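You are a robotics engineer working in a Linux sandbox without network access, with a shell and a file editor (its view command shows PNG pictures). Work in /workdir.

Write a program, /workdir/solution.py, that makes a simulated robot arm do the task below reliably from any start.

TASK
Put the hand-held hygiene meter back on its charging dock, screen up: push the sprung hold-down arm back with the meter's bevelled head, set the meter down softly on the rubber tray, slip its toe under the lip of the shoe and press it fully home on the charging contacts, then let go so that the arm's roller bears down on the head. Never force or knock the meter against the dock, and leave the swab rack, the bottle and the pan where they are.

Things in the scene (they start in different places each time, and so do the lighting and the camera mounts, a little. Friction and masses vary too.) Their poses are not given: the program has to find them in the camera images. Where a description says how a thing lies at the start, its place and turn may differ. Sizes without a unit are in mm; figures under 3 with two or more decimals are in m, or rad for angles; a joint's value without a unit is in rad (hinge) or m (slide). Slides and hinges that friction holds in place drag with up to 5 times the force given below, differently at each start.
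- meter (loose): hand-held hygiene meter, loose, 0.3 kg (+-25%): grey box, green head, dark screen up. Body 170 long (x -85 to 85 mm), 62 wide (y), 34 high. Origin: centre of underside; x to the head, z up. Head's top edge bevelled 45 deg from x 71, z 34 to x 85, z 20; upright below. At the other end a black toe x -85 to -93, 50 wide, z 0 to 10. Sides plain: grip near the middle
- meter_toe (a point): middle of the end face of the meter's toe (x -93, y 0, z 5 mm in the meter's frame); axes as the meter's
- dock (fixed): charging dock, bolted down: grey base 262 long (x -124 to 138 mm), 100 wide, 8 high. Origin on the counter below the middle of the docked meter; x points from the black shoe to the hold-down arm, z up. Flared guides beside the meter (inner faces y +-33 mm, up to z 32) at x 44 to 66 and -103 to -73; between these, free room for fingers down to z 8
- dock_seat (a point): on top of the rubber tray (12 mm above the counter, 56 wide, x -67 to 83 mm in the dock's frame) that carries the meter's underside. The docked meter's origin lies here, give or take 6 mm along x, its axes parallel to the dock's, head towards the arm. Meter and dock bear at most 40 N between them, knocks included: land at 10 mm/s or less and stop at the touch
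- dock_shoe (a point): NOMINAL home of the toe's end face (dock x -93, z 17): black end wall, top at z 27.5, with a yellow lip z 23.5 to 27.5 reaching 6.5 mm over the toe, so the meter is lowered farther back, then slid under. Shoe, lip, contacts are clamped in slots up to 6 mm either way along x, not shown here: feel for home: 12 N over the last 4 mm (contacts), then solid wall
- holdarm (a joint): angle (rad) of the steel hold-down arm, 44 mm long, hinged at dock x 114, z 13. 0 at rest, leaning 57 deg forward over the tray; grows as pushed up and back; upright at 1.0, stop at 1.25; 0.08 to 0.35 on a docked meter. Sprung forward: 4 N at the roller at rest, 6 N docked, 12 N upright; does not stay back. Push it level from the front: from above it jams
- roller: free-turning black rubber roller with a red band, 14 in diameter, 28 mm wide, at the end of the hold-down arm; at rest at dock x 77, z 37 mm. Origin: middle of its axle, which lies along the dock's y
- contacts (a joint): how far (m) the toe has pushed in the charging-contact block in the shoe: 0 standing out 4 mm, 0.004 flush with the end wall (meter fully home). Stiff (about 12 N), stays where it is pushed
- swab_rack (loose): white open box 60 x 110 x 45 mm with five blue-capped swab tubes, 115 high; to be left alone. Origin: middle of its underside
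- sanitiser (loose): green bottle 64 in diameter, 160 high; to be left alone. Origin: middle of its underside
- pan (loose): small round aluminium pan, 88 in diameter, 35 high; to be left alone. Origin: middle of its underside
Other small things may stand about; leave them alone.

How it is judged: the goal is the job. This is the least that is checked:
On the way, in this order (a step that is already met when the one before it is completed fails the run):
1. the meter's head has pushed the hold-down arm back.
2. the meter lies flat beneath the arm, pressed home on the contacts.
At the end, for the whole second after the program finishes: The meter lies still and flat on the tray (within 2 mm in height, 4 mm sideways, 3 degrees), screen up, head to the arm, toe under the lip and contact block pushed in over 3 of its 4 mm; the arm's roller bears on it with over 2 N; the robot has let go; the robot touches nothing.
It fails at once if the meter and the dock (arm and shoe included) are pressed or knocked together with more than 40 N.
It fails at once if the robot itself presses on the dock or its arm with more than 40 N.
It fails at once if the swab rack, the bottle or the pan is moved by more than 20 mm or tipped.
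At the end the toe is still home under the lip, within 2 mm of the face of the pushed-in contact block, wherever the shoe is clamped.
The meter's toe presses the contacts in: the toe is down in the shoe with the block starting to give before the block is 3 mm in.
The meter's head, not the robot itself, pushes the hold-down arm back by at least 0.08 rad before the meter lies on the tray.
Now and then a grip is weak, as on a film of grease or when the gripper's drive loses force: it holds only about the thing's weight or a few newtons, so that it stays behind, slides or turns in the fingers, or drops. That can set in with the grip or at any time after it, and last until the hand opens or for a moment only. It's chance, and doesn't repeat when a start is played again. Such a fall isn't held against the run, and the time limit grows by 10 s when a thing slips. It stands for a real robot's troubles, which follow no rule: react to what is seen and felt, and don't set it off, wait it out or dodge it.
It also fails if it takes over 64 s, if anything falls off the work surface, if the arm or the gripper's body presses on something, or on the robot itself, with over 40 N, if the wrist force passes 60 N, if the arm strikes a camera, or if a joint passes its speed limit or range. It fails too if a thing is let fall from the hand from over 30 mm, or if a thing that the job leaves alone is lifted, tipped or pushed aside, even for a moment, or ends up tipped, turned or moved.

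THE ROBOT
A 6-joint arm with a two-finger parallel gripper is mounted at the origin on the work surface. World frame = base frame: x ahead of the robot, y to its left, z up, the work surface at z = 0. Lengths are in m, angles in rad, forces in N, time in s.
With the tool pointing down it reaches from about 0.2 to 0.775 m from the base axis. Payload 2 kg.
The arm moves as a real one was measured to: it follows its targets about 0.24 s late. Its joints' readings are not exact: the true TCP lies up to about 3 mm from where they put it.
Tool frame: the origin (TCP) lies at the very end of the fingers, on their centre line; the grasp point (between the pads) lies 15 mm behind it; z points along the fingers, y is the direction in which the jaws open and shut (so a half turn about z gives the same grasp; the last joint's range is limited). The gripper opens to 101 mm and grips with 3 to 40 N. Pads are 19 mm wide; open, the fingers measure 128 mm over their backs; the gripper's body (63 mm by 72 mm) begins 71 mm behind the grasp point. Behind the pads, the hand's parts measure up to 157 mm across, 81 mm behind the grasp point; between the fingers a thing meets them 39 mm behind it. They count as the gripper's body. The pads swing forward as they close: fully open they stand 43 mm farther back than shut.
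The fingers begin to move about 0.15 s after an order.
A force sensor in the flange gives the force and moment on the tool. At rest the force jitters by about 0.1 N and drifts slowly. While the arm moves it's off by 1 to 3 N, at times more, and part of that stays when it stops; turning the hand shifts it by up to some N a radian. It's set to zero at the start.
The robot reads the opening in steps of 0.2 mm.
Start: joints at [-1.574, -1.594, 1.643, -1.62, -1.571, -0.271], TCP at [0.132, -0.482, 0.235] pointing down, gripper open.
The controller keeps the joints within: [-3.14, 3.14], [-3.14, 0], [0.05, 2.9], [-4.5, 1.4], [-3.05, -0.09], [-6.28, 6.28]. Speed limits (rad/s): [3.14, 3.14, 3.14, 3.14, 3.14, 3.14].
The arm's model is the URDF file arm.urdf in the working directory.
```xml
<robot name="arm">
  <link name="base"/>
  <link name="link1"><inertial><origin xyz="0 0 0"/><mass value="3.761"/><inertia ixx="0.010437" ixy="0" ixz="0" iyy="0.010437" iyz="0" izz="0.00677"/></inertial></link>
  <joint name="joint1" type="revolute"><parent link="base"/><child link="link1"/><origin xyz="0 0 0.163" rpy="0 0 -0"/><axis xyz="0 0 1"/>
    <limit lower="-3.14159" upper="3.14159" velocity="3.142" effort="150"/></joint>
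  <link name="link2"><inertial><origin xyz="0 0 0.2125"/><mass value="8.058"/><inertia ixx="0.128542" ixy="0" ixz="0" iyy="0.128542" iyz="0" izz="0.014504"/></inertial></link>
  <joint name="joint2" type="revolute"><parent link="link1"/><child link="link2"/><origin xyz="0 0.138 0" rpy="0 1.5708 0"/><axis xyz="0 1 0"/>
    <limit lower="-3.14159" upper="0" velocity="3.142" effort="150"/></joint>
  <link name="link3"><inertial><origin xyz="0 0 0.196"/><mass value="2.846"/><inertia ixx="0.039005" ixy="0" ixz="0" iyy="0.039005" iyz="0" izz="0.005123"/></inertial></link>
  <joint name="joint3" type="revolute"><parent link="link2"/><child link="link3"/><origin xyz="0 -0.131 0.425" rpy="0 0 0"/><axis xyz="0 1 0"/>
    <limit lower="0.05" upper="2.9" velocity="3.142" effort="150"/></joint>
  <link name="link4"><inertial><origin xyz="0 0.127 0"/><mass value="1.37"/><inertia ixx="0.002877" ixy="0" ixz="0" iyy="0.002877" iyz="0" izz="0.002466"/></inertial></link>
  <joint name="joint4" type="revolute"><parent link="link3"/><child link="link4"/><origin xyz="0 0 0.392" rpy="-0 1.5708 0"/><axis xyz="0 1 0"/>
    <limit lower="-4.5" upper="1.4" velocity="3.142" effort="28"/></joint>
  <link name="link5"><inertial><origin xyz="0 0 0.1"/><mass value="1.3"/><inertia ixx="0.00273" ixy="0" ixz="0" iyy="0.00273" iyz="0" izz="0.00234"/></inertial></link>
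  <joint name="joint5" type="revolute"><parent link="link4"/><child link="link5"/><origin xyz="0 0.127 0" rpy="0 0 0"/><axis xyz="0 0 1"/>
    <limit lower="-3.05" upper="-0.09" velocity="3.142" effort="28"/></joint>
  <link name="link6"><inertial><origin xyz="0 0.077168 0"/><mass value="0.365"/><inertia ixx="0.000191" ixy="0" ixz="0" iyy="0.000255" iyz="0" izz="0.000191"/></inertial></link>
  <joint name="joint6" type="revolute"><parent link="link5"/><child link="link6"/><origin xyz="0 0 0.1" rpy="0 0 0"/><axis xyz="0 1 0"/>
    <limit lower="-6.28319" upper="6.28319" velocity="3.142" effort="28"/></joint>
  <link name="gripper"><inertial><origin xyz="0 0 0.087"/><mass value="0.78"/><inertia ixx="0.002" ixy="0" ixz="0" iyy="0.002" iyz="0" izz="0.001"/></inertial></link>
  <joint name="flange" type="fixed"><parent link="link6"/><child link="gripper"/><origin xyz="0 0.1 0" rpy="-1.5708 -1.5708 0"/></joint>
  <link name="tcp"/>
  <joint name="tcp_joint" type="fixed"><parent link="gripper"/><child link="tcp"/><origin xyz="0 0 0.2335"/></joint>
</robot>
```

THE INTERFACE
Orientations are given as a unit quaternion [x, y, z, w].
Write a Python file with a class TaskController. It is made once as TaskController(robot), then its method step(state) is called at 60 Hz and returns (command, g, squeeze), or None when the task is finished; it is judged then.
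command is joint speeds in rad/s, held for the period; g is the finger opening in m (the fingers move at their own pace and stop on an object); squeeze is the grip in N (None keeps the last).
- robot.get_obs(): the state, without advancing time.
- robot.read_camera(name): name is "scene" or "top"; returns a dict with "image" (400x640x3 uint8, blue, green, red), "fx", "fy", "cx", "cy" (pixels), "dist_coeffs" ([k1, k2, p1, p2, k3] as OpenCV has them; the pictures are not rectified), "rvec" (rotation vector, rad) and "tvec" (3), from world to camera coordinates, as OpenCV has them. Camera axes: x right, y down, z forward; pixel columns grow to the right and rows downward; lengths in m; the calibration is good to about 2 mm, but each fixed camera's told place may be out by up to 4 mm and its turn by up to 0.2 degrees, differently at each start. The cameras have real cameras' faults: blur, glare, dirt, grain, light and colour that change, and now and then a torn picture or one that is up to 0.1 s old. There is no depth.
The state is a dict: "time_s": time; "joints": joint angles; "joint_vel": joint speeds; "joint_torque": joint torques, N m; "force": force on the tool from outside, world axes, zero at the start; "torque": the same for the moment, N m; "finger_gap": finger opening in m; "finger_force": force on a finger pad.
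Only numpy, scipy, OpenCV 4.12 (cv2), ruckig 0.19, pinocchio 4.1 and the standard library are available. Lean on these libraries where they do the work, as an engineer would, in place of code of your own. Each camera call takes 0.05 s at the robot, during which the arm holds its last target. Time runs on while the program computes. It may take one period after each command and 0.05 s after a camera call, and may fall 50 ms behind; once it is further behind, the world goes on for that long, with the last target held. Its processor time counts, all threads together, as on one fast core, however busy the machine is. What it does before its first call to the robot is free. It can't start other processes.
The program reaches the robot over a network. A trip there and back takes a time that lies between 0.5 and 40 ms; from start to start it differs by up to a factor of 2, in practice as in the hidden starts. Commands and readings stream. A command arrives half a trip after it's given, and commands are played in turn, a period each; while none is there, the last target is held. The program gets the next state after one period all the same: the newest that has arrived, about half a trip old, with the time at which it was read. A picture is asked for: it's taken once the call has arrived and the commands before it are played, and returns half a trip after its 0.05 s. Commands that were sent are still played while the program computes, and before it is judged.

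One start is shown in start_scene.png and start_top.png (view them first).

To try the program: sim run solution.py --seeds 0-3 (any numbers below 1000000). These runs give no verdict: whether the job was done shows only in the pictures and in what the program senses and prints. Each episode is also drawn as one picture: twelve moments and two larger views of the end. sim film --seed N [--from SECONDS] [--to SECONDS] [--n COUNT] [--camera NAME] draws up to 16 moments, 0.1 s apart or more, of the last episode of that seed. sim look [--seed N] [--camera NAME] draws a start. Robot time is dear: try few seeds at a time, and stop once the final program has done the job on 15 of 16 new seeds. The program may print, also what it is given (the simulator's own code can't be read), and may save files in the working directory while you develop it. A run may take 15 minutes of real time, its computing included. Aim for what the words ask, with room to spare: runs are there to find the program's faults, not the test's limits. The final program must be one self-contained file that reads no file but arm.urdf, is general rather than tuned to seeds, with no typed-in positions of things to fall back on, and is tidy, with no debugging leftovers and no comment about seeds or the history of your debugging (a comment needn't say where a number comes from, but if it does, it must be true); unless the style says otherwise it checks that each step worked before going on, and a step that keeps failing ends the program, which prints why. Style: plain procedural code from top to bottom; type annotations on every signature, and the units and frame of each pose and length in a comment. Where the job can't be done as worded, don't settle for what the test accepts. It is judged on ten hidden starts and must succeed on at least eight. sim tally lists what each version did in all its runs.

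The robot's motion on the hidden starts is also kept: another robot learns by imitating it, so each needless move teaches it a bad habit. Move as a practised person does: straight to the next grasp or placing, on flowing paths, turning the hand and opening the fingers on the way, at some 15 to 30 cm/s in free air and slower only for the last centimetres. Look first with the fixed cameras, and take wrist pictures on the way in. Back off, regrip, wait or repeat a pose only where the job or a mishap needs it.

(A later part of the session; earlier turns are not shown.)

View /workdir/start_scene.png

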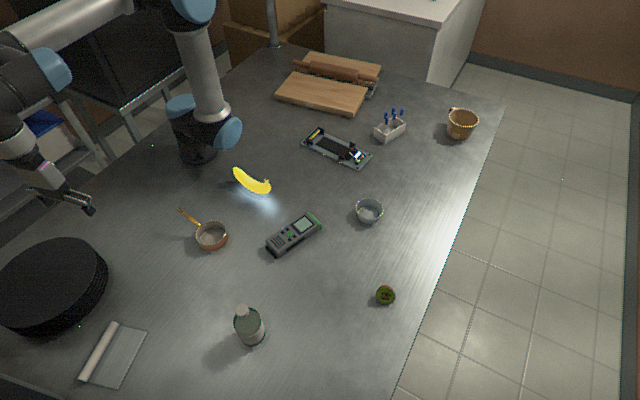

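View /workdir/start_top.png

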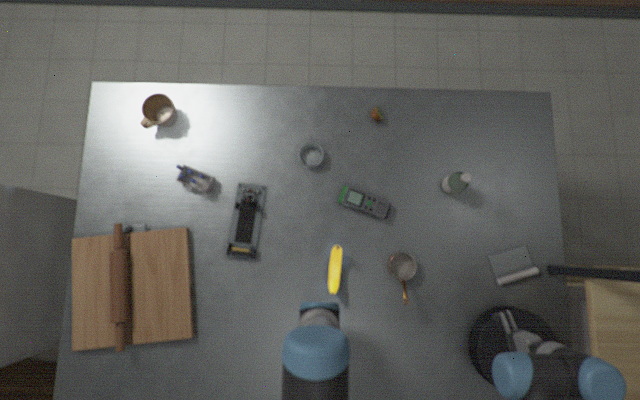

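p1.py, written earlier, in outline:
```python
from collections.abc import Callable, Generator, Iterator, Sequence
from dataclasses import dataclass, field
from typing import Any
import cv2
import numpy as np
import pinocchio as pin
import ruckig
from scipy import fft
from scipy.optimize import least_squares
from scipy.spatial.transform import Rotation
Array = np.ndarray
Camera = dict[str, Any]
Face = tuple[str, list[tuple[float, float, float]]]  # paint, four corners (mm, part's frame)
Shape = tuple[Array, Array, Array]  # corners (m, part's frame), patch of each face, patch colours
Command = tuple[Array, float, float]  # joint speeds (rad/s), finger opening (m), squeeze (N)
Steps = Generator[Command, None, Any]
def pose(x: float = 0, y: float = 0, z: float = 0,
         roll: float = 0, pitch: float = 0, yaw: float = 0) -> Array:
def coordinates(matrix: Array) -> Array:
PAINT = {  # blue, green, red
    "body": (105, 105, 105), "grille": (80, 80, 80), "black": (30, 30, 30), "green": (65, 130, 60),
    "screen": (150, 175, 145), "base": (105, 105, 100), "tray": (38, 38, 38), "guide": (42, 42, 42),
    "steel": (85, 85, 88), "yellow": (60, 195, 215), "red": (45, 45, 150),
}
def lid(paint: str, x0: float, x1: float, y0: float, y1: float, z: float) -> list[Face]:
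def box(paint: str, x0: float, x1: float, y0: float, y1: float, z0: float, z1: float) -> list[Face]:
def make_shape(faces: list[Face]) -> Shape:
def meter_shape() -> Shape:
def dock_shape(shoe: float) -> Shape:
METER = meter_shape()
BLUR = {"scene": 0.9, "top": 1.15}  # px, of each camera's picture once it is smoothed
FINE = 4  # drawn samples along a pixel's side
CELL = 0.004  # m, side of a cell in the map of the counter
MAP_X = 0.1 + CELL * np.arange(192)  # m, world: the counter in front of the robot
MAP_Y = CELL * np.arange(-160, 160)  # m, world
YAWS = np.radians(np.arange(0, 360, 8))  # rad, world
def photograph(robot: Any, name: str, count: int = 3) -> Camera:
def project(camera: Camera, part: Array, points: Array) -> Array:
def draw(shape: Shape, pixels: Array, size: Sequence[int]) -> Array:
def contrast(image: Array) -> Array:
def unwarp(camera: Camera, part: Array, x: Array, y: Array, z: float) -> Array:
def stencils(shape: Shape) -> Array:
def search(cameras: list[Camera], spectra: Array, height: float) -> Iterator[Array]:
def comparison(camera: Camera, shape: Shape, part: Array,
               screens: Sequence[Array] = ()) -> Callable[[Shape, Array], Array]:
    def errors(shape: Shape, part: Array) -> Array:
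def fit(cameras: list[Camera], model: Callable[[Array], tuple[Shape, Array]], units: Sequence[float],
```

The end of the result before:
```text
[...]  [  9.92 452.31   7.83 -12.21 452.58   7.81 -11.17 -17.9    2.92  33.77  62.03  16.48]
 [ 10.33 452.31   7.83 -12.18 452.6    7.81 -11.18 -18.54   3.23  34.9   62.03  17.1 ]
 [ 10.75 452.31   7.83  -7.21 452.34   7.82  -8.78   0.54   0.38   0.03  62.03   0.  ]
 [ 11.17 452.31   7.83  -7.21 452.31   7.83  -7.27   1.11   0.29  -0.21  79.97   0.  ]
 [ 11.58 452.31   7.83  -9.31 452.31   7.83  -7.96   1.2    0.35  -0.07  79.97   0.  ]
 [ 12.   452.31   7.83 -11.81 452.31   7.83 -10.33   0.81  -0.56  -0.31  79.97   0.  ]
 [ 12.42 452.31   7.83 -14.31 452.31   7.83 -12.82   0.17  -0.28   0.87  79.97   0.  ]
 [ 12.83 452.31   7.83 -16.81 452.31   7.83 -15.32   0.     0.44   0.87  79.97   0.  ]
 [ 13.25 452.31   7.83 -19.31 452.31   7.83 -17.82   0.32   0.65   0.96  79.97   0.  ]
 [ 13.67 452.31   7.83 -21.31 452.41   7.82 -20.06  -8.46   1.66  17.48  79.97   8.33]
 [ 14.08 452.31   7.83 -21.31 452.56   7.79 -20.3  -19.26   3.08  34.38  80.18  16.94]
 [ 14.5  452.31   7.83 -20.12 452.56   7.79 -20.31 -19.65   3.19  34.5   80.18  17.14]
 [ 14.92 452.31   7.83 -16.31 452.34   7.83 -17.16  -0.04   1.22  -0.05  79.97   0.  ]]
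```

```bash
cd /workdir; cat > dev.py <<'E'

import pickle,time,os
cv2.setNumThreads(1)
np.set_printoptions(suppress=True,linewidth=200,precision=2)
LOG=[];PH=[''];EX={}
class TaskController:
    def __init__(s,robot):
        m=pin.buildModelFromUrdf('arm.urdf');s.rig=Rig(robot,m,m.createData());s.g=None
        s.sm,s.sd=stencils(METER),stencils(dock_shape(0))
    def step(s,st):
        s.rig.state=st
        if s.g is None: s.rig.joints=np.array(st['joints']);s.g=job(s.rig,s.sm,s.sd)
        c=next(s.g,None)
        LOG.append((PH[0],st,tool_pose(s.rig,s.rig.joints),tool_pose(s.rig,st['joints'])))
        if c is None:
            fn='/workdir/data/r_%d.pkl'%(time.time()*10%1e6);pickle.dump((LOG,EX),open(fn,'wb'));print(fn)
        return c
def go(rig,T1,v,w=1.2):
    T=tool_pose(rig,rig.joints);d=T1[:3,3]-T[:3,3];r=pin.log3(T1[:3,:3]@T[:3,:3].T)
    for u in profile(max(np.linalg.norm(d),np.linalg.norm(r)*v/w),v,.8):
        A=T.copy();A[:3,3]+=u*d;A[:3,:3]=pin.exp3(r*u)@T[:3,:3];yield drive(rig,A)
def fm(c,m,scr=()):
    p,s=fit([c],lambda p:(METER,m@pose(p[0],p[1],yaw=p[2])),[.001,.001,.015],scr);return m@pose(p[0],p[1],yaw=p[2]),s
def fd(c,d):
    for _ in range(2):
        sh=shoe_shift(c,d);p,s=fit([c],lambda p:(dock_shape(sh-p[0]),d@pose(p[0],p[1],yaw=p[2])),[.001,.001,.012],rounds=1);d=d@pose(p[0],p[1],yaw=p[2])
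    return d,s,shoe_shift(c,d)
def mean(a,b): return a@pose(*coordinates(np.linalg.inv(a)@b)/2)
def hand(T):
    out=[]
    for s in(-1,1):
        out.append([(x,s*y,z) for x in(-.013,.013) for y,z in((.03,-.008),(.045,-.008),(.03,-.06),(.055,-.06))])
    out.append([(x,s*y,z) for s in(-1,1) for x in(-.018,.018) for y,z in((.055,-.052),(.075,-.096),(.04,-.13))])
    out.append([(x,y,z) for x in(-.04,.04) for y in(-.04,.04) for z in(-.084,-.33)])
    return [np.array(o)@T[:3,:3].T+T[:3,3] for o in out]
def job(rig,sm,sd):
    inv=np.linalg.inv
    cams=[photograph(rig.robot,n) for n in('top','scene')]
    m=next(search(cams,sm,.034));d=next(search(cams,sd,.015))
    M=[fm(c,m) for c in cams];D=[fd(c,d) for c in cams];m=mean(M[0][0],M[1][0]);d=mean(D[0][0],D[1][0]);sh=(D[0][2]+D[1][2])/2
    EX.update(cams=cams,M=M,D=D)
    T=tool_pose(rig,rig.joints)
    G=min((pose(.005,0,-.004,np.pi,0,y) for y in(0,np.pi)),key=lambda g:np.linalg.norm(pin.log3((m@g)[:3,:3]@T[:3,:3].T)))
    rig.gap=.088;PH[0]='reach'
    yield from go(rig,pose(z=.2)@m@G,.3);yield from go(rig,m@G,.25);yield from wait(rig,.3)
    PH[0]='grip';rig.gap=.05;yield from wait(rig,1.)
    PH[0]='lift';yield from go(rig,pose(z=.07)@m@G,.2)
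    PH[0]='carry';yield from go(rig,d@pose(-.026,0,.07)@G,.3);yield from go(rig,d@pose(-.026,0,.044)@G,.2);yield from wait(rig,.5)
    cams=[photograph(rig.robot,n) for n in('top','scene')];T=tool_pose(rig,rig.state['joints']);EX.update(cams2=cams,T2=T,G=G)
    for c,Dk in zip(cams,D):
        mm,s=fm(c,T@inv(G),hand(T));e=coordinates(inv(Dk[0])@mm)-coordinates(inv(d)@T@inv(G));print(c['name'],'%.2f'%s,e*[1e3,1e3,1e3,57,57,57],'shoe',Dk[2]*1e3)
    d=d@pose(-e[0],-e[1],yaw=-e[5]/2)@pose(y=YOFF);EX['d']=d
    at=lambda p:d@pose(*p)@G
    PH[0]='pre';yield from go(rig,at([-.024,0,.032]),.05);yield from wait(rig,.4)
    f0=rig.state['force'].copy();EX['f0']=f0;EX['t0']=rig.state['torque'].copy();F=lambda:d[:3,:3].T@(rig.state['force']-f0)
    p=np.array([sh+.0105,0,.032])
    PH[0]='push';yield from go(rig,at(p),.03);yield from wait(rig,.4)
    PH[0]='down';fz=F()[2]
    while p[2]>.008:
        f=F()
        if f[2]>4 and p[2]<.016: break
        v=np.array([0,.00015*np.sign(f[1])*max(abs(f[1])-2,0),-(.008 if p[2]>.016 else .003)*np.clip(1-max(abs(f[1])-3,f[2]-2)/8,0,1)])
        p+=v*PERIOD;yield drive(rig,at(p+.12*v))
    PH[0]='landed';yield drive(rig,at(p));yield from wait(rig,.5);p[2]+=.0007;yield drive(rig,at(p));yield from wait(rig,.5)
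    PH[0]='slide';print('landed',p*1e3)
    while p[0]>-.015:
        f=F()
        if f[0]>16: break
        v=np.array([-.002,0,0]);p+=v*PERIOD;yield drive(rig,at(p+.12*v))
    print('wall',p*1e3,sh*1e3)
    PH[0]='home';yield drive(rig,at(p));yield from wait(rig,.4);p[0]+=.0005;yield drive(rig,at(p));yield from wait(rig,.3)
    PH[0]='open';rig.gap=.076;yield from wait(rig,.5);yield from go(rig,at(p+[0,0,.08]),.2);yield from wait(rig,.4)
    EX['cams3']=[photograph(rig.robot,n) for n in('top','scene')];EX['T3']=tool_pose(rig,rig.joints)
YOFF=0
E
cat > show.py <<'E'
import pickle,sys,numpy as np,glob,os
from p1 import *
np.set_printoptions(suppress=True,linewidth=200,precision=2)
LOG,EX=pickle.load(open(sys.argv[1],'rb'));inv=np.linalg.inv;d=EX['d'];G=EX['G'];last=-1
for ph,st,Tc,Tm in LOG:
    if ph not in sys.argv[3:] or st['time_s']<last+float(sys.argv[2])-.003: continue
    last=st['time_s'];f=st['force']-EX['f0'];t=st['torque']-EX['t0']
    t=t-np.cross(Tm[:3,2]*(.2335-.026),f)
    print('%-6s %.2f'%(ph,last),(inv(d)@Tc@inv(G))[:3,3]*1e3,(inv(d)@Tm@inv(G))[:3,3]*1e3,'F',d[:3,:3].T@f,'M',d[:3,:3].T@t,'%.1f %.1f'%(st['finger_gap']*1e3,st['finger_force']))
E
cat p1.py p2.py dev.py > probe.py; sim run probe.py --seeds 1; python show.py $(ls -t data/r_*|head -1) .13 grip lift pre push down landed slide home open
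```

```text
seed 1: ran (27.59 s, 0.26 s of it while the program computed)
  peaks (forces smoothed over 0.04 s; joint_speed as a share of its limit): {'wrist_N': 19.25, 'joint_speed': 0.47}
  printed:
    top 0.43 [ 6.03 -7.11 -0.    0.01 -0.01 13.78] shoe -1.3867351177820342
    scene 0.37 [ 0.84  7.05  0.   -0.    0.   -0.91] shoe -2.8361944858626003
    landed [ 8.39 -0.   14.5 ]
    wall [-3.41 -0.   14.5 ] -2.111464801822317
    /workdir/data/r_213235.pkl
seed 1 drawn, picture: /workdir/pics/film_19_1.png
1 run
grip   5.40 [122.53 343.3   -0.  ] [122.53 343.3    1.41] F [-7.63 -5.13  3.23] M [ 1.05 -1.52 -0.14] 88.0 0.0
grip   5.53 [122.53 343.3   -0.  ] [122.53 343.3    0.47] F [-7.4  -5.01  3.53] M [ 1.01 -1.48 -0.14] 88.0 0.0
grip   5.67 [122.53 343.3   -0.  ] [122.52 343.3    0.16] F [-8.05 -4.91  3.03] M [ 1.02 -1.63 -0.14] 74.7 0.0
grip   5.80 [122.53 343.3   -0.  ] [122.92 343.13   0.55] F [-8.94 -5.5  11.35] M [ 1.17 -1.33 -0.13] 61.4 46.0
grip   5.93 [122.53 343.3   -0.  ] [122.9  343.15   0.52] F [-8.56 -5.92  9.05] M [ 1.19 -1.43 -0.13] 61.4 45.6
grip   6.07 [122.53 343.3   -0.  ] [122.91 343.14   0.53] F [-8.68 -5.67  9.13] M [ 1.15 -1.44 -0.12] 61.4 45.6
grip   6.20 [122.53 343.3   -0.  ] [122.91 343.15   0.53] F [-8.63 -5.61  9.45] M [ 1.13 -1.41 -0.13] 61.4 45.6
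grip   6.33 [122.53 343.3   -0.  ] [122.9  343.15   0.52] F [-8.75 -5.38  9.3 ] M [ 1.1  -1.45 -0.13] 61.4 45.6
lift   6.47 [122.53 343.3    0.46] [122.9  343.15   0.52] F [-8.65 -5.6   9.26] M [ 1.13 -1.43 -0.12] 61.4 45.6
lift   6.60 [122.53 343.3    8.04] [122.78 343.2    0.6 ] F [-7.04 -5.3   2.17] M [ 1.04 -1.61 -0.12] 61.4 44.9
lift   6.73 [122.53 343.3   27.77] [122.14 343.38   3.45] F [-8.1  -5.46 -0.9 ] M [ 1.13 -1.63 -0.13] 61.4 44.8
lift   6.87 [122.53 343.3   50.97] [122.23 343.36  14.88] F [-6.54 -4.46 -1.64] M [ 0.91 -1.33 -0.14] 61.4 44.8
lift   7.00 [122.53 343.3   66.43] [122.57 343.29  33.21] F [-7.33 -5.27 -0.72] M [ 1.08 -1.49 -0.13] 61.4 44.8
lift   7.13 [122.53 343.3   69.98] [122.8  343.24  51.34] F [-7.9  -4.06  0.76] M [ 0.83 -1.61 -0.15] 61.4 44.8
pre    11.00 [-25.11   7.25  44.  ] [-25.25   7.43  43.9 ] F [ 0.17 -0.21 -0.21] M [0.05 0.03 0.02] 61.4 44.7
pre    11.33 [-25.1    7.24  43.97] [-25.25   7.43  43.74] F [ 0.26  0.02 -0.22] M [-0.    0.04  0.  ] 61.4 44.7
pre    11.47 [-24.85   5.56  41.2 ] [-25.24   7.4   43.7 ] F [ 0.59 -0.14 -0.19] M [0.04 0.13 0.01] 61.4 44.7
pre    11.60 [-24.33   2.15  35.55] [-25.08   6.63  42.55] F [-0.09  0.65 -0.09] M [-0.11 -0.01  0.01] 61.4 44.7
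pre    11.73 [-24.01   0.06  32.09] [-24.76   4.51  39.01] F [-0.06  0.07 -0.74] M [-0.01 -0.    0.02] 61.4 44.7
pre    11.87 [-24.   0.  32.] [-24.46   2.19  35.02] F [-0.83 -0.12 -0.2 ] M [ 0.01 -0.18 -0.  ] 61.4 44.7
pre    12.00 [-24.   0.  32.] [-24.28   0.94  32.93] F [-0.11 -0.57 -0.51] M [ 0.11 -0.02  0.01] 61.4 44.7
pre    12.13 [-24.   0.  32.] [-24.19   0.44  32.14] F [-0.46 -0.1  -0.09] M [ 0.03 -0.11  0.01] 61.4 44.7
push   12.27 [-23.76   0.    32.  ] [-24.16   0.26  31.87] F [-0.25  0.08 -0.15] M [-0.01 -0.06  0.01] 61.4 44.7
push   12.40 [-20.37   0.    32.  ] [-23.96   0.26  31.78] F [-0.53 -0.18  0.27] M [ 0.04 -0.1   0.01] 61.4 44.7
push   12.53 [-16.37   0.    32.  ] [-22.44   0.2   31.74] F [-0.78  0.37  0.5 ] M [-0.08 -0.16  0.02] 61.4 44.7
push   12.67 [-12.37   0.    32.  ] [-19.67   0.15  31.69] F [-7.94  1.05  1.64] M [-0.16  0.65  0.  ] 61.4 44.7
push   12.80 [-8.37  0.   32.  ] [-17.05   0.14  31.34] F [-11.72   1.09   1.03] M [-0.06  0.9   0.03] 61.4 44.8
push   12.93 [-4.37  0.   32.  ] [-13.11   0.1   31.36] F [-10.31   0.95   0.85] M [-0.07  0.97  0.03] 61.4 44.8
push   13.07 [-0.37  0.   32.  ] [-9.12  0.08 31.38] F [-10.59   0.5    0.94] M [-0.03  0.83  0.02] 61.4 44.8
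push   13.20 [ 3.63  0.   32.  ] [-5.12  0.13 31.28] F [-9.91 -0.01 -1.27] M [-0.11  0.69 -0.04] 61.4 44.7
push   13.33 [ 7.5  0.  32. ] [-1.2   0.18 31.1 ] F [-7.73 -0.61 -4.07] M [-0.18  1.07 -0.08] 61.2 45.6
push   13.47 [ 8.39  0.   32.  ] [ 2.59  0.21 30.92] F [-7.56 -1.45 -5.36] M [-0.23  1.13 -0.16] 61.2 46.4
push   13.60 [ 8.39  0.   32.  ] [ 5.11  0.2  30.82] F [-7.88 -1.95 -6.51] M [-0.24  1.17 -0.19] 61.2 46.6
push   13.73 [ 8.39  0.   32.  ] [ 6.18  0.18 30.78] F [-8.05 -1.58 -6.83] M [-0.37  1.19 -0.2 ] 61.2 46.6
down   13.87 [ 8.39  0.   30.91] [ 6.55  0.18 30.78] F [-7.63 -1.5  -7.29] M [-0.39  1.28 -0.2 ] 61.2 46.7
down   14.00 [ 8.39  0.   29.84] [ 6.71  0.17 30.51] F [-7.83 -1.63 -6.92] M [-0.33  1.24 -0.2 ] 61.2 46.7
down   14.13 [ 8.39 -0.   28.77] [ 6.76  0.18 29.55] F [-7.99 -1.48 -6.65] M [-0.36  1.15 -0.17] 61.2 46.6
down   14.27 [ 8.39  0.   27.71] [ 6.8   0.2  28.49] F [-7.52 -1.57 -6.24] M [-0.29  1.17 -0.17] 61.2 46.6
down   14.40 [ 8.39  0.   26.64] [ 6.84  0.19 27.45] F [-7.98 -1.35 -6.06] M [-0.33  1.03 -0.16] 61.2 46.6
down   14.53 [ 8.39  0.   25.57] [ 6.86  0.19 26.4 ] F [-7.76 -1.3  -6.33] M [-0.35  1.02 -0.17] 61.2 46.6
down   14.67 [ 8.39  0.   24.51] [ 6.89  0.18 25.35] F [-7.19 -1.38 -5.97] M [-0.33  1.08 -0.16] 61.2 46.6
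down   14.80 [ 8.39  0.   23.44] [ 6.9   0.17 24.31] F [-7.37 -1.4  -5.66] M [-0.32  1.06 -0.17] 61.2 46.6
down   14.93 [ 8.39  0.   22.37] [ 6.89  0.17 23.25] F [-8.11 -0.74 -5.02] M [-0.41  0.97 -0.18] 61.2 46.6
down   15.07 [ 8.39  0.   21.31] [ 6.86  0.16 22.2 ] F [-8.31 -1.39 -4.74] M [-0.25  1.03 -0.18] 61.2 46.6
down   15.20 [ 8.39 -0.   20.24] [ 6.84  0.19 21.13] F [-8.66 -1.77 -4.89] M [-0.12  1.04 -0.17] 61.2 46.6
down   15.33 [ 8.39 -0.   19.17] [ 6.83  0.18 20.06] F [-8.79 -1.53 -5.2 ] M [-0.16  1.03 -0.16] 61.2 46.6
down   15.47 [ 8.39 -0.   18.11] [ 6.84  0.17 19.01] F [-8.45 -1.89 -4.78] M [-0.09  1.05 -0.18] 61.2 46.6
down   15.60 [ 8.39 -0.   17.04] [ 6.87  0.17 17.95] F [-8.47 -1.84 -5.17] M [-0.11  0.96 -0.17] 61.2 46.6
down   15.73 [ 8.39 -0.   15.97] [ 6.92  0.18 16.9 ] F [-7.8  -1.21 -5.35] M [-0.28  0.93 -0.16] 61.2 46.6
down   15.87 [ 8.39 -0.   14.91] [ 6.98  0.18 15.85] F [-7.86 -1.56 -5.26] M [-0.21  0.73 -0.16] 61.2 46.6
down   16.00 [ 8.39 -0.   15.11] [ 7.04  0.18 14.93] F [-7.47 -1.62 -5.17] M [-0.23  0.68 -0.16] 61.2 46.6
down   16.13 [ 8.39 -0.   14.71] [ 7.08  0.18 14.45] F [-7.41 -1.49 -4.98] M [-0.25  0.6  -0.15] 61.2 46.6
down   16.27 [ 8.39 -0.   14.31] [ 7.09  0.16 14.09] F [-8.25 -0.74 -3.29] M [-0.27  0.63 -0.14] 61.2 46.7
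down   16.40 [ 8.39 -0.   13.91] [ 7.06  0.15 13.84] F [-10.1   -0.    -0.18] M [-0.07  0.72 -0.1 ] 61.2 47.1
down   16.53 [ 8.39 -0.   13.57] [ 7.01  0.11 13.61] F [-12.19   1.77   3.06] M [-0.06  0.82 -0.05] 61.2 47.4
landed 16.67 [ 8.39 -0.   13.8 ] [ 6.97  0.1  13.41] F [-14.17   2.78   6.01] M [ 0.05  0.83 -0.  ] 61.2 47.6
landed 16.80 [ 8.39 -0.   13.8 ] [ 6.97  0.09 13.39] F [-14.52   2.95   6.31] M [0.06 0.81 0.  ] 61.2 47.7
landed 16.93 [ 8.39 -0.   13.8 ] [ 6.97  0.09 13.39] F [-14.34   2.95   6.26] M [0.07 0.85 0.02] 61.2 47.7
landed 17.07 [ 8.39 -0.   13.8 ] [ 6.97  0.09 13.39] F [-14.58   2.91   6.22] M [0.09 0.81 0.02] 61.2 47.7
landed 17.20 [ 8.39 -0.   14.5 ] [ 6.97  0.09 13.45] F [-13.63   2.47   5.14] M [ 0.05  0.82 -0.  ] 61.2 47.7
landed 17.33 [ 8.39 -0.   14.5 ] [ 7.01  0.11 13.65] F [-12.03   1.48   1.95] M [-0.08  0.72 -0.05] 61.2 47.4
landed 17.47 [ 8.39 -0.   14.5 ] [ 7.03  0.12 13.73] F [-10.86   0.86   0.9 ] M [-0.1   0.77 -0.07] 61.2 47.2
landed 17.60 [ 8.39 -0.   14.5 ] [ 7.04  0.13 13.77] F [-10.47   0.5    0.62] M [-0.09  0.77 -0.08] 61.2 47.2
slide  17.73 [ 7.88 -0.   14.5 ] [ 7.    0.1  13.78] F [-9.77  0.39  0.06] M [-0.14  0.72 -0.08] 61.2 47.1
slide  17.87 [ 7.62 -0.   14.5 ] [ 6.94  0.07 13.81] F [-7.52 -0.24 -1.07] M [-0.24  0.61 -0.1 ] 61.2 47.0
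slide  18.00 [ 7.35 -0.   14.5 ] [ 6.87  0.08 13.82] F [-5.42 -0.65 -2.14] M [-0.33  0.39 -0.1 ] 61.2 46.9
slide  18.13 [ 7.08 -0.   14.5 ] [ 6.76  0.07 13.84] F [-4.36 -1.12 -2.9 ] M [-0.36  0.29 -0.12] 61.2 46.8
slide  18.27 [ 6.82 -0.   14.5 ] [ 6.5   0.06 13.84] F [-4.15 -1.63 -2.96] M [-0.26  0.33 -0.12] 61.2 46.8
slide  18.40 [ 6.55 -0.   14.5 ] [ 6.24  0.06 13.85] F [-3.98 -1.71 -2.94] M [-0.23  0.36 -0.12] 61.2 46.8
slide  18.53 [ 6.28 -0.   14.5 ] [ 5.98  0.06 13.85] F [-4.25 -1.45 -2.57] M [-0.29  0.28 -0.13] 61.2 46.8
slide  18.67 [ 6.02 -0.   14.5 ] [ 5.71  0.06 13.85] F [-4.06 -1.77 -3.05] M [-0.23  0.32 -0.12] 61.2 46.8
slide  18.80 [ 5.75 -0.   14.5 ] [ 5.45  0.06 13.85] F [-3.87 -1.86 -3.24] M [-0.2   0.36 -0.12] 61.2 46.8
slide  18.93 [ 5.48 -0.   14.5 ] [ 5.18  0.07 13.85] F [-3.99 -1.99 -2.74] M [-0.16  0.33 -0.13] 61.2 46.8
slide  19.07 [ 5.22 -0.   14.5 ] [ 4.92  0.07 13.86] F [-3.87 -2.21 -3.04] M [-0.12  0.35 -0.13] 61.2 46.8
slide  19.20 [ 4.95 -0.   14.5 ] [ 4.65  0.07 13.86] F [-3.89 -2.12 -2.87] M [-0.13  0.34 -0.13] 61.2 46.8
slide  19.33 [ 4.68 -0.   14.5 ] [ 4.39  0.06 13.87] F [-3.71 -2.2  -2.96] M [-0.11  0.36 -0.13] 61.2 46.8
slide  19.47 [ 4.42 -0.   14.5 ] [ 4.13  0.07 13.86] F [-3.61 -2.43 -3.13] M [-0.05  0.38 -0.12] 61.2 46.8
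slide  19.60 [ 4.15 -0.   14.5 ] [ 3.87  0.08 13.86] F [-3.42 -2.23 -3.  ] M [-0.08  0.42 -0.14] 61.2 46.8
slide  19.73 [ 3.88 -0.   14.5 ] [ 3.62  0.09 13.86] F [-3.71 -2.02 -3.16] M [-0.09  0.32 -0.15] 61.2 46.8
slide  19.87 [ 3.62 -0.   14.5 ] [ 3.36  0.09 13.87] F [-3.47 -2.12 -3.46] M [-0.06  0.36 -0.19] 61.2 46.8
slide  20.00 [ 3.35 -0.   14.5 ] [ 3.09  0.1  13.86] F [-3.41 -1.82 -3.4 ] M [-0.1   0.37 -0.18] 61.2 46.8
slide  20.13 [ 3.08 -0.   14.5 ] [ 2.84  0.11 13.87] F [-3.64 -1.92 -3.3 ] M [-0.08  0.32 -0.18] 61.2 46.8
slide  20.27 [ 2.82 -0.   14.5 ] [ 2.57  0.11 13.87] F [-3.37 -1.72 -3.65] M [-0.11  0.36 -0.18] 61.2 46.8
slide  20.40 [ 2.55 -0.   14.5 ] [ 2.31  0.11 13.87] F [-3.57 -1.82 -3.71] M [-0.09  0.33 -0.18] 61.2 46.8
slide  20.53 [ 2.28 -0.   14.5 ] [ 2.04  0.11 13.88] F [-3.25 -1.85 -3.54] M [-0.07  0.37 -0.18] 61.2 46.8
slide  20.67 [ 2.02 -0.   14.5 ] [ 1.78  0.12 13.87] F [-3.11 -2.07 -3.53] M [-0.02  0.39 -0.19] 61.2 46.8
slide  20.80 [ 1.75 -0.   14.5 ] [ 1.52  0.12 13.88] F [-3.37 -2.23 -3.14] M [ 0.01  0.32 -0.19] 61.2 46.8
slide  20.93 [ 1.48 -0.   14.5 ] [ 1.25  0.12 13.88] F [-3.29 -2.09 -3.29] M [-0.01  0.35 -0.18] 61.2 46.8
slide  21.07 [ 1.22 -0.   14.5 ] [ 1.    0.12 13.88] F [-3.23 -1.88 -3.04] M [-0.05  0.35 -0.19] 61.2 46.8
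slide  21.20 [ 0.95 -0.   14.5 ] [ 0.72  0.12 13.88] F [-2.8  -2.   -3.36] M [-0.02  0.42 -0.18] 61.2 46.8
slide  21.33 [ 0.68 -0.   14.5 ] [ 0.47  0.12 13.88] F [-2.9  -1.72 -3.09] M [-0.07  0.4  -0.19] 61.2 46.8
slide  21.47 [ 0.42 -0.   14.5 ] [ 0.2   0.13 13.89] F [-3.07 -1.74 -3.16] M [-0.05  0.36 -0.18] 61.2 46.8
slide  21.60 [ 0.15 -0.   14.5 ] [-0.06  0.13 13.89] F [-2.95 -1.72 -3.06] M [-0.05  0.37 -0.19] 61.2 46.8
slide  21.73 [-0.12 -0.   14.5 ] [-0.32  0.13 13.89] F [-2.85 -1.76 -2.77] M [-0.04  0.38 -0.18] 61.2 46.8
slide  21.87 [-0.38 -0.   14.5 ] [-0.59  0.14 13.88] F [-2.91 -1.57 -2.63] M [-0.08  0.36 -0.18] 61.2 46.8
slide  22.00 [-0.65 -0.   14.5 ] [-0.85  0.13 13.9 ] F [-2.87 -1.46 -2.94] M [-0.09  0.37 -0.19] 61.2 46.8
slide  22.13 [-0.92 -0.   14.5 ] [-1.06  0.14 13.9 ] F [-1.61 -1.41 -3.7 ] M [-0.16  0.34 -0.2 ] 61.2 46.9
slide  22.27 [-1.18 -0.   14.5 ] [-1.16  0.15 13.9 ] F [ 0.29 -2.23 -4.76] M [-0.12  0.19 -0.23] 61.2 46.8
slide  22.40 [-1.45 -0.   14.5 ] [-1.25  0.15 13.91] F [ 1.94 -2.19 -5.62] M [-0.26 -0.06 -0.25] 61.2 46.6
slide  22.53 [-1.72 -0.   14.5 ] [-1.32  0.15 13.95] F [ 3.79 -2.43 -5.91] M [-0.27 -0.21 -0.27] 61.2 46.6
slide  22.67 [-1.98 -0.   14.5 ] [-1.39  0.15 14.02] F [ 5.42 -2.61 -6.09] M [-0.24 -0.37 -0.29] 61.2 46.6
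slide  22.80 [-2.25 -0.   14.5 ] [-1.46  0.14 14.1 ] F [ 6.99 -2.34 -6.05] M [-0.3  -0.56 -0.31] 61.2 46.6
slide  22.93 [-2.52 -0.   14.5 ] [-1.52  0.13 14.18] F [ 9.02 -2.49 -6.01] M [-0.3  -0.66 -0.33] 61.2 46.6
slide  23.07 [-2.78 -0.   14.5 ] [-1.58  0.14 14.25] F [10.51 -2.01 -6.01] M [-0.41 -0.86 -0.36] 61.2 46.6
slide  23.20 [-3.05 -0.   14.5 ] [-1.64  0.14 14.33] F [12.07 -2.2  -5.96] M [-0.38 -1.04 -0.38] 61.2 46.6
slide  23.33 [-3.32 -0.   14.5 ] [-1.71  0.14 14.4 ] F [13.5  -2.36 -5.83] M [-0.36 -1.25 -0.41] 61.2 46.6
slide  23.47 [-3.58 -0.   14.5 ] [-1.76  0.13 14.49] F [15.22 -2.51 -5.99] M [-0.35 -1.41 -0.43] 61.2 46.6
home   23.60 [-3.41 -0.   14.5 ] [-1.82  0.14 14.56] F [16.69 -2.48 -6.24] M [-0.35 -1.55 -0.45] 61.2 46.6
home   23.73 [-3.41 -0.   14.5 ] [-1.82  0.14 14.59] F [17.   -2.46 -6.49] M [-0.38 -1.56 -0.46] 61.2 46.6
home   23.87 [-3.41 -0.   14.5 ] [-1.83  0.14 14.58] F [16.86 -2.36 -6.25] M [-0.4  -1.59 -0.45] 61.2 46.7
home   24.00 [-2.91 -0.   14.5 ] [-1.82  0.14 14.58] F [16.89 -2.24 -6.18] M [-0.41 -1.53 -0.45] 61.2 46.7
home   24.13 [-2.91 -0.   14.5 ] [-1.73  0.19 14.56] F [14.78 -1.82 -5.1 ] M [-0.25 -1.41 -0.47] 61.2 46.6
open   24.27 [-2.91 -0.   14.5 ] [-1.69  0.19 14.52] F [13.76 -1.69 -5.13] M [-0.27 -1.36 -0.44] 61.2 46.6
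open   24.40 [-2.91 -0.   14.5 ] [-1.69  0.19 14.51] F [13.84 -1.65 -5.21] M [-0.29 -1.24 -0.44] 61.2 46.6
open   24.53 [-2.91 -0.   14.5 ] [-2.9   0.03 14.45] F [-0.06  0.37  2.88] M [-0.06 -0.    0.02] 75.5 0.0
open   24.67 [-2.91 -0.   14.5 ] [-2.91  0.01 14.5 ] F [0.1  0.2  2.76] M [-0.03  0.04  0.02] 76.0 0.0
open   24.80 [-2.91 -0.   14.74] [-2.91  0.01 14.5 ] F [0.13 0.38 2.53] M [-0.07  0.02  0.  ] 76.0 0.0
open   24.93 [-2.91 -0.   20.87] [-2.94  0.04 14.64] F [0.26 0.45 2.34] M [-0.08  0.06  0.01] 76.0 0.0
open   25.07 [-2.91 -0.   39.85] [-3.01  0.1  17.41] F [ 0.05 -0.    1.71] M [0.01 0.03 0.02] 76.0 0.0
open   25.20 [-2.91 -0.   65.34] [-2.98  0.06 27.99] F [-0.08  0.44  1.97] M [-0.09 -0.    0.02] 76.0 0.0
open   25.33 [-2.91 -0.   86.03] [-2.75 -0.19 46.84] F [-0.38  0.48  1.51] M [-0.08 -0.05  0.02] 76.0 0.0
open   25.47 [-2.91 -0.   93.97] [-2.54 -0.42 67.88] F [-0.46  0.25  2.62] M [-0.04 -0.08  0.03] 76.0 0.0
open   25.60 [-2.91 -0.   94.5 ] [-2.56 -0.38 83.16] F [-0.2   0.23  2.82] M [-0.04 -0.03  0.01] 76.0 0.0
open   25.73 [-2.91 -0.   94.5 ] [-2.72 -0.21 90.4 ] F [ 0.34 -0.4   2.48] M [0.09 0.08 0.01] 76.0 0.0
open   25.87 [-2.91 -0.   94.5 ] [-2.83 -0.08 93.1 ] F [-0.08  0.89  1.97] M [-0.16 -0.01  0.02] 76.0 0.0
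```

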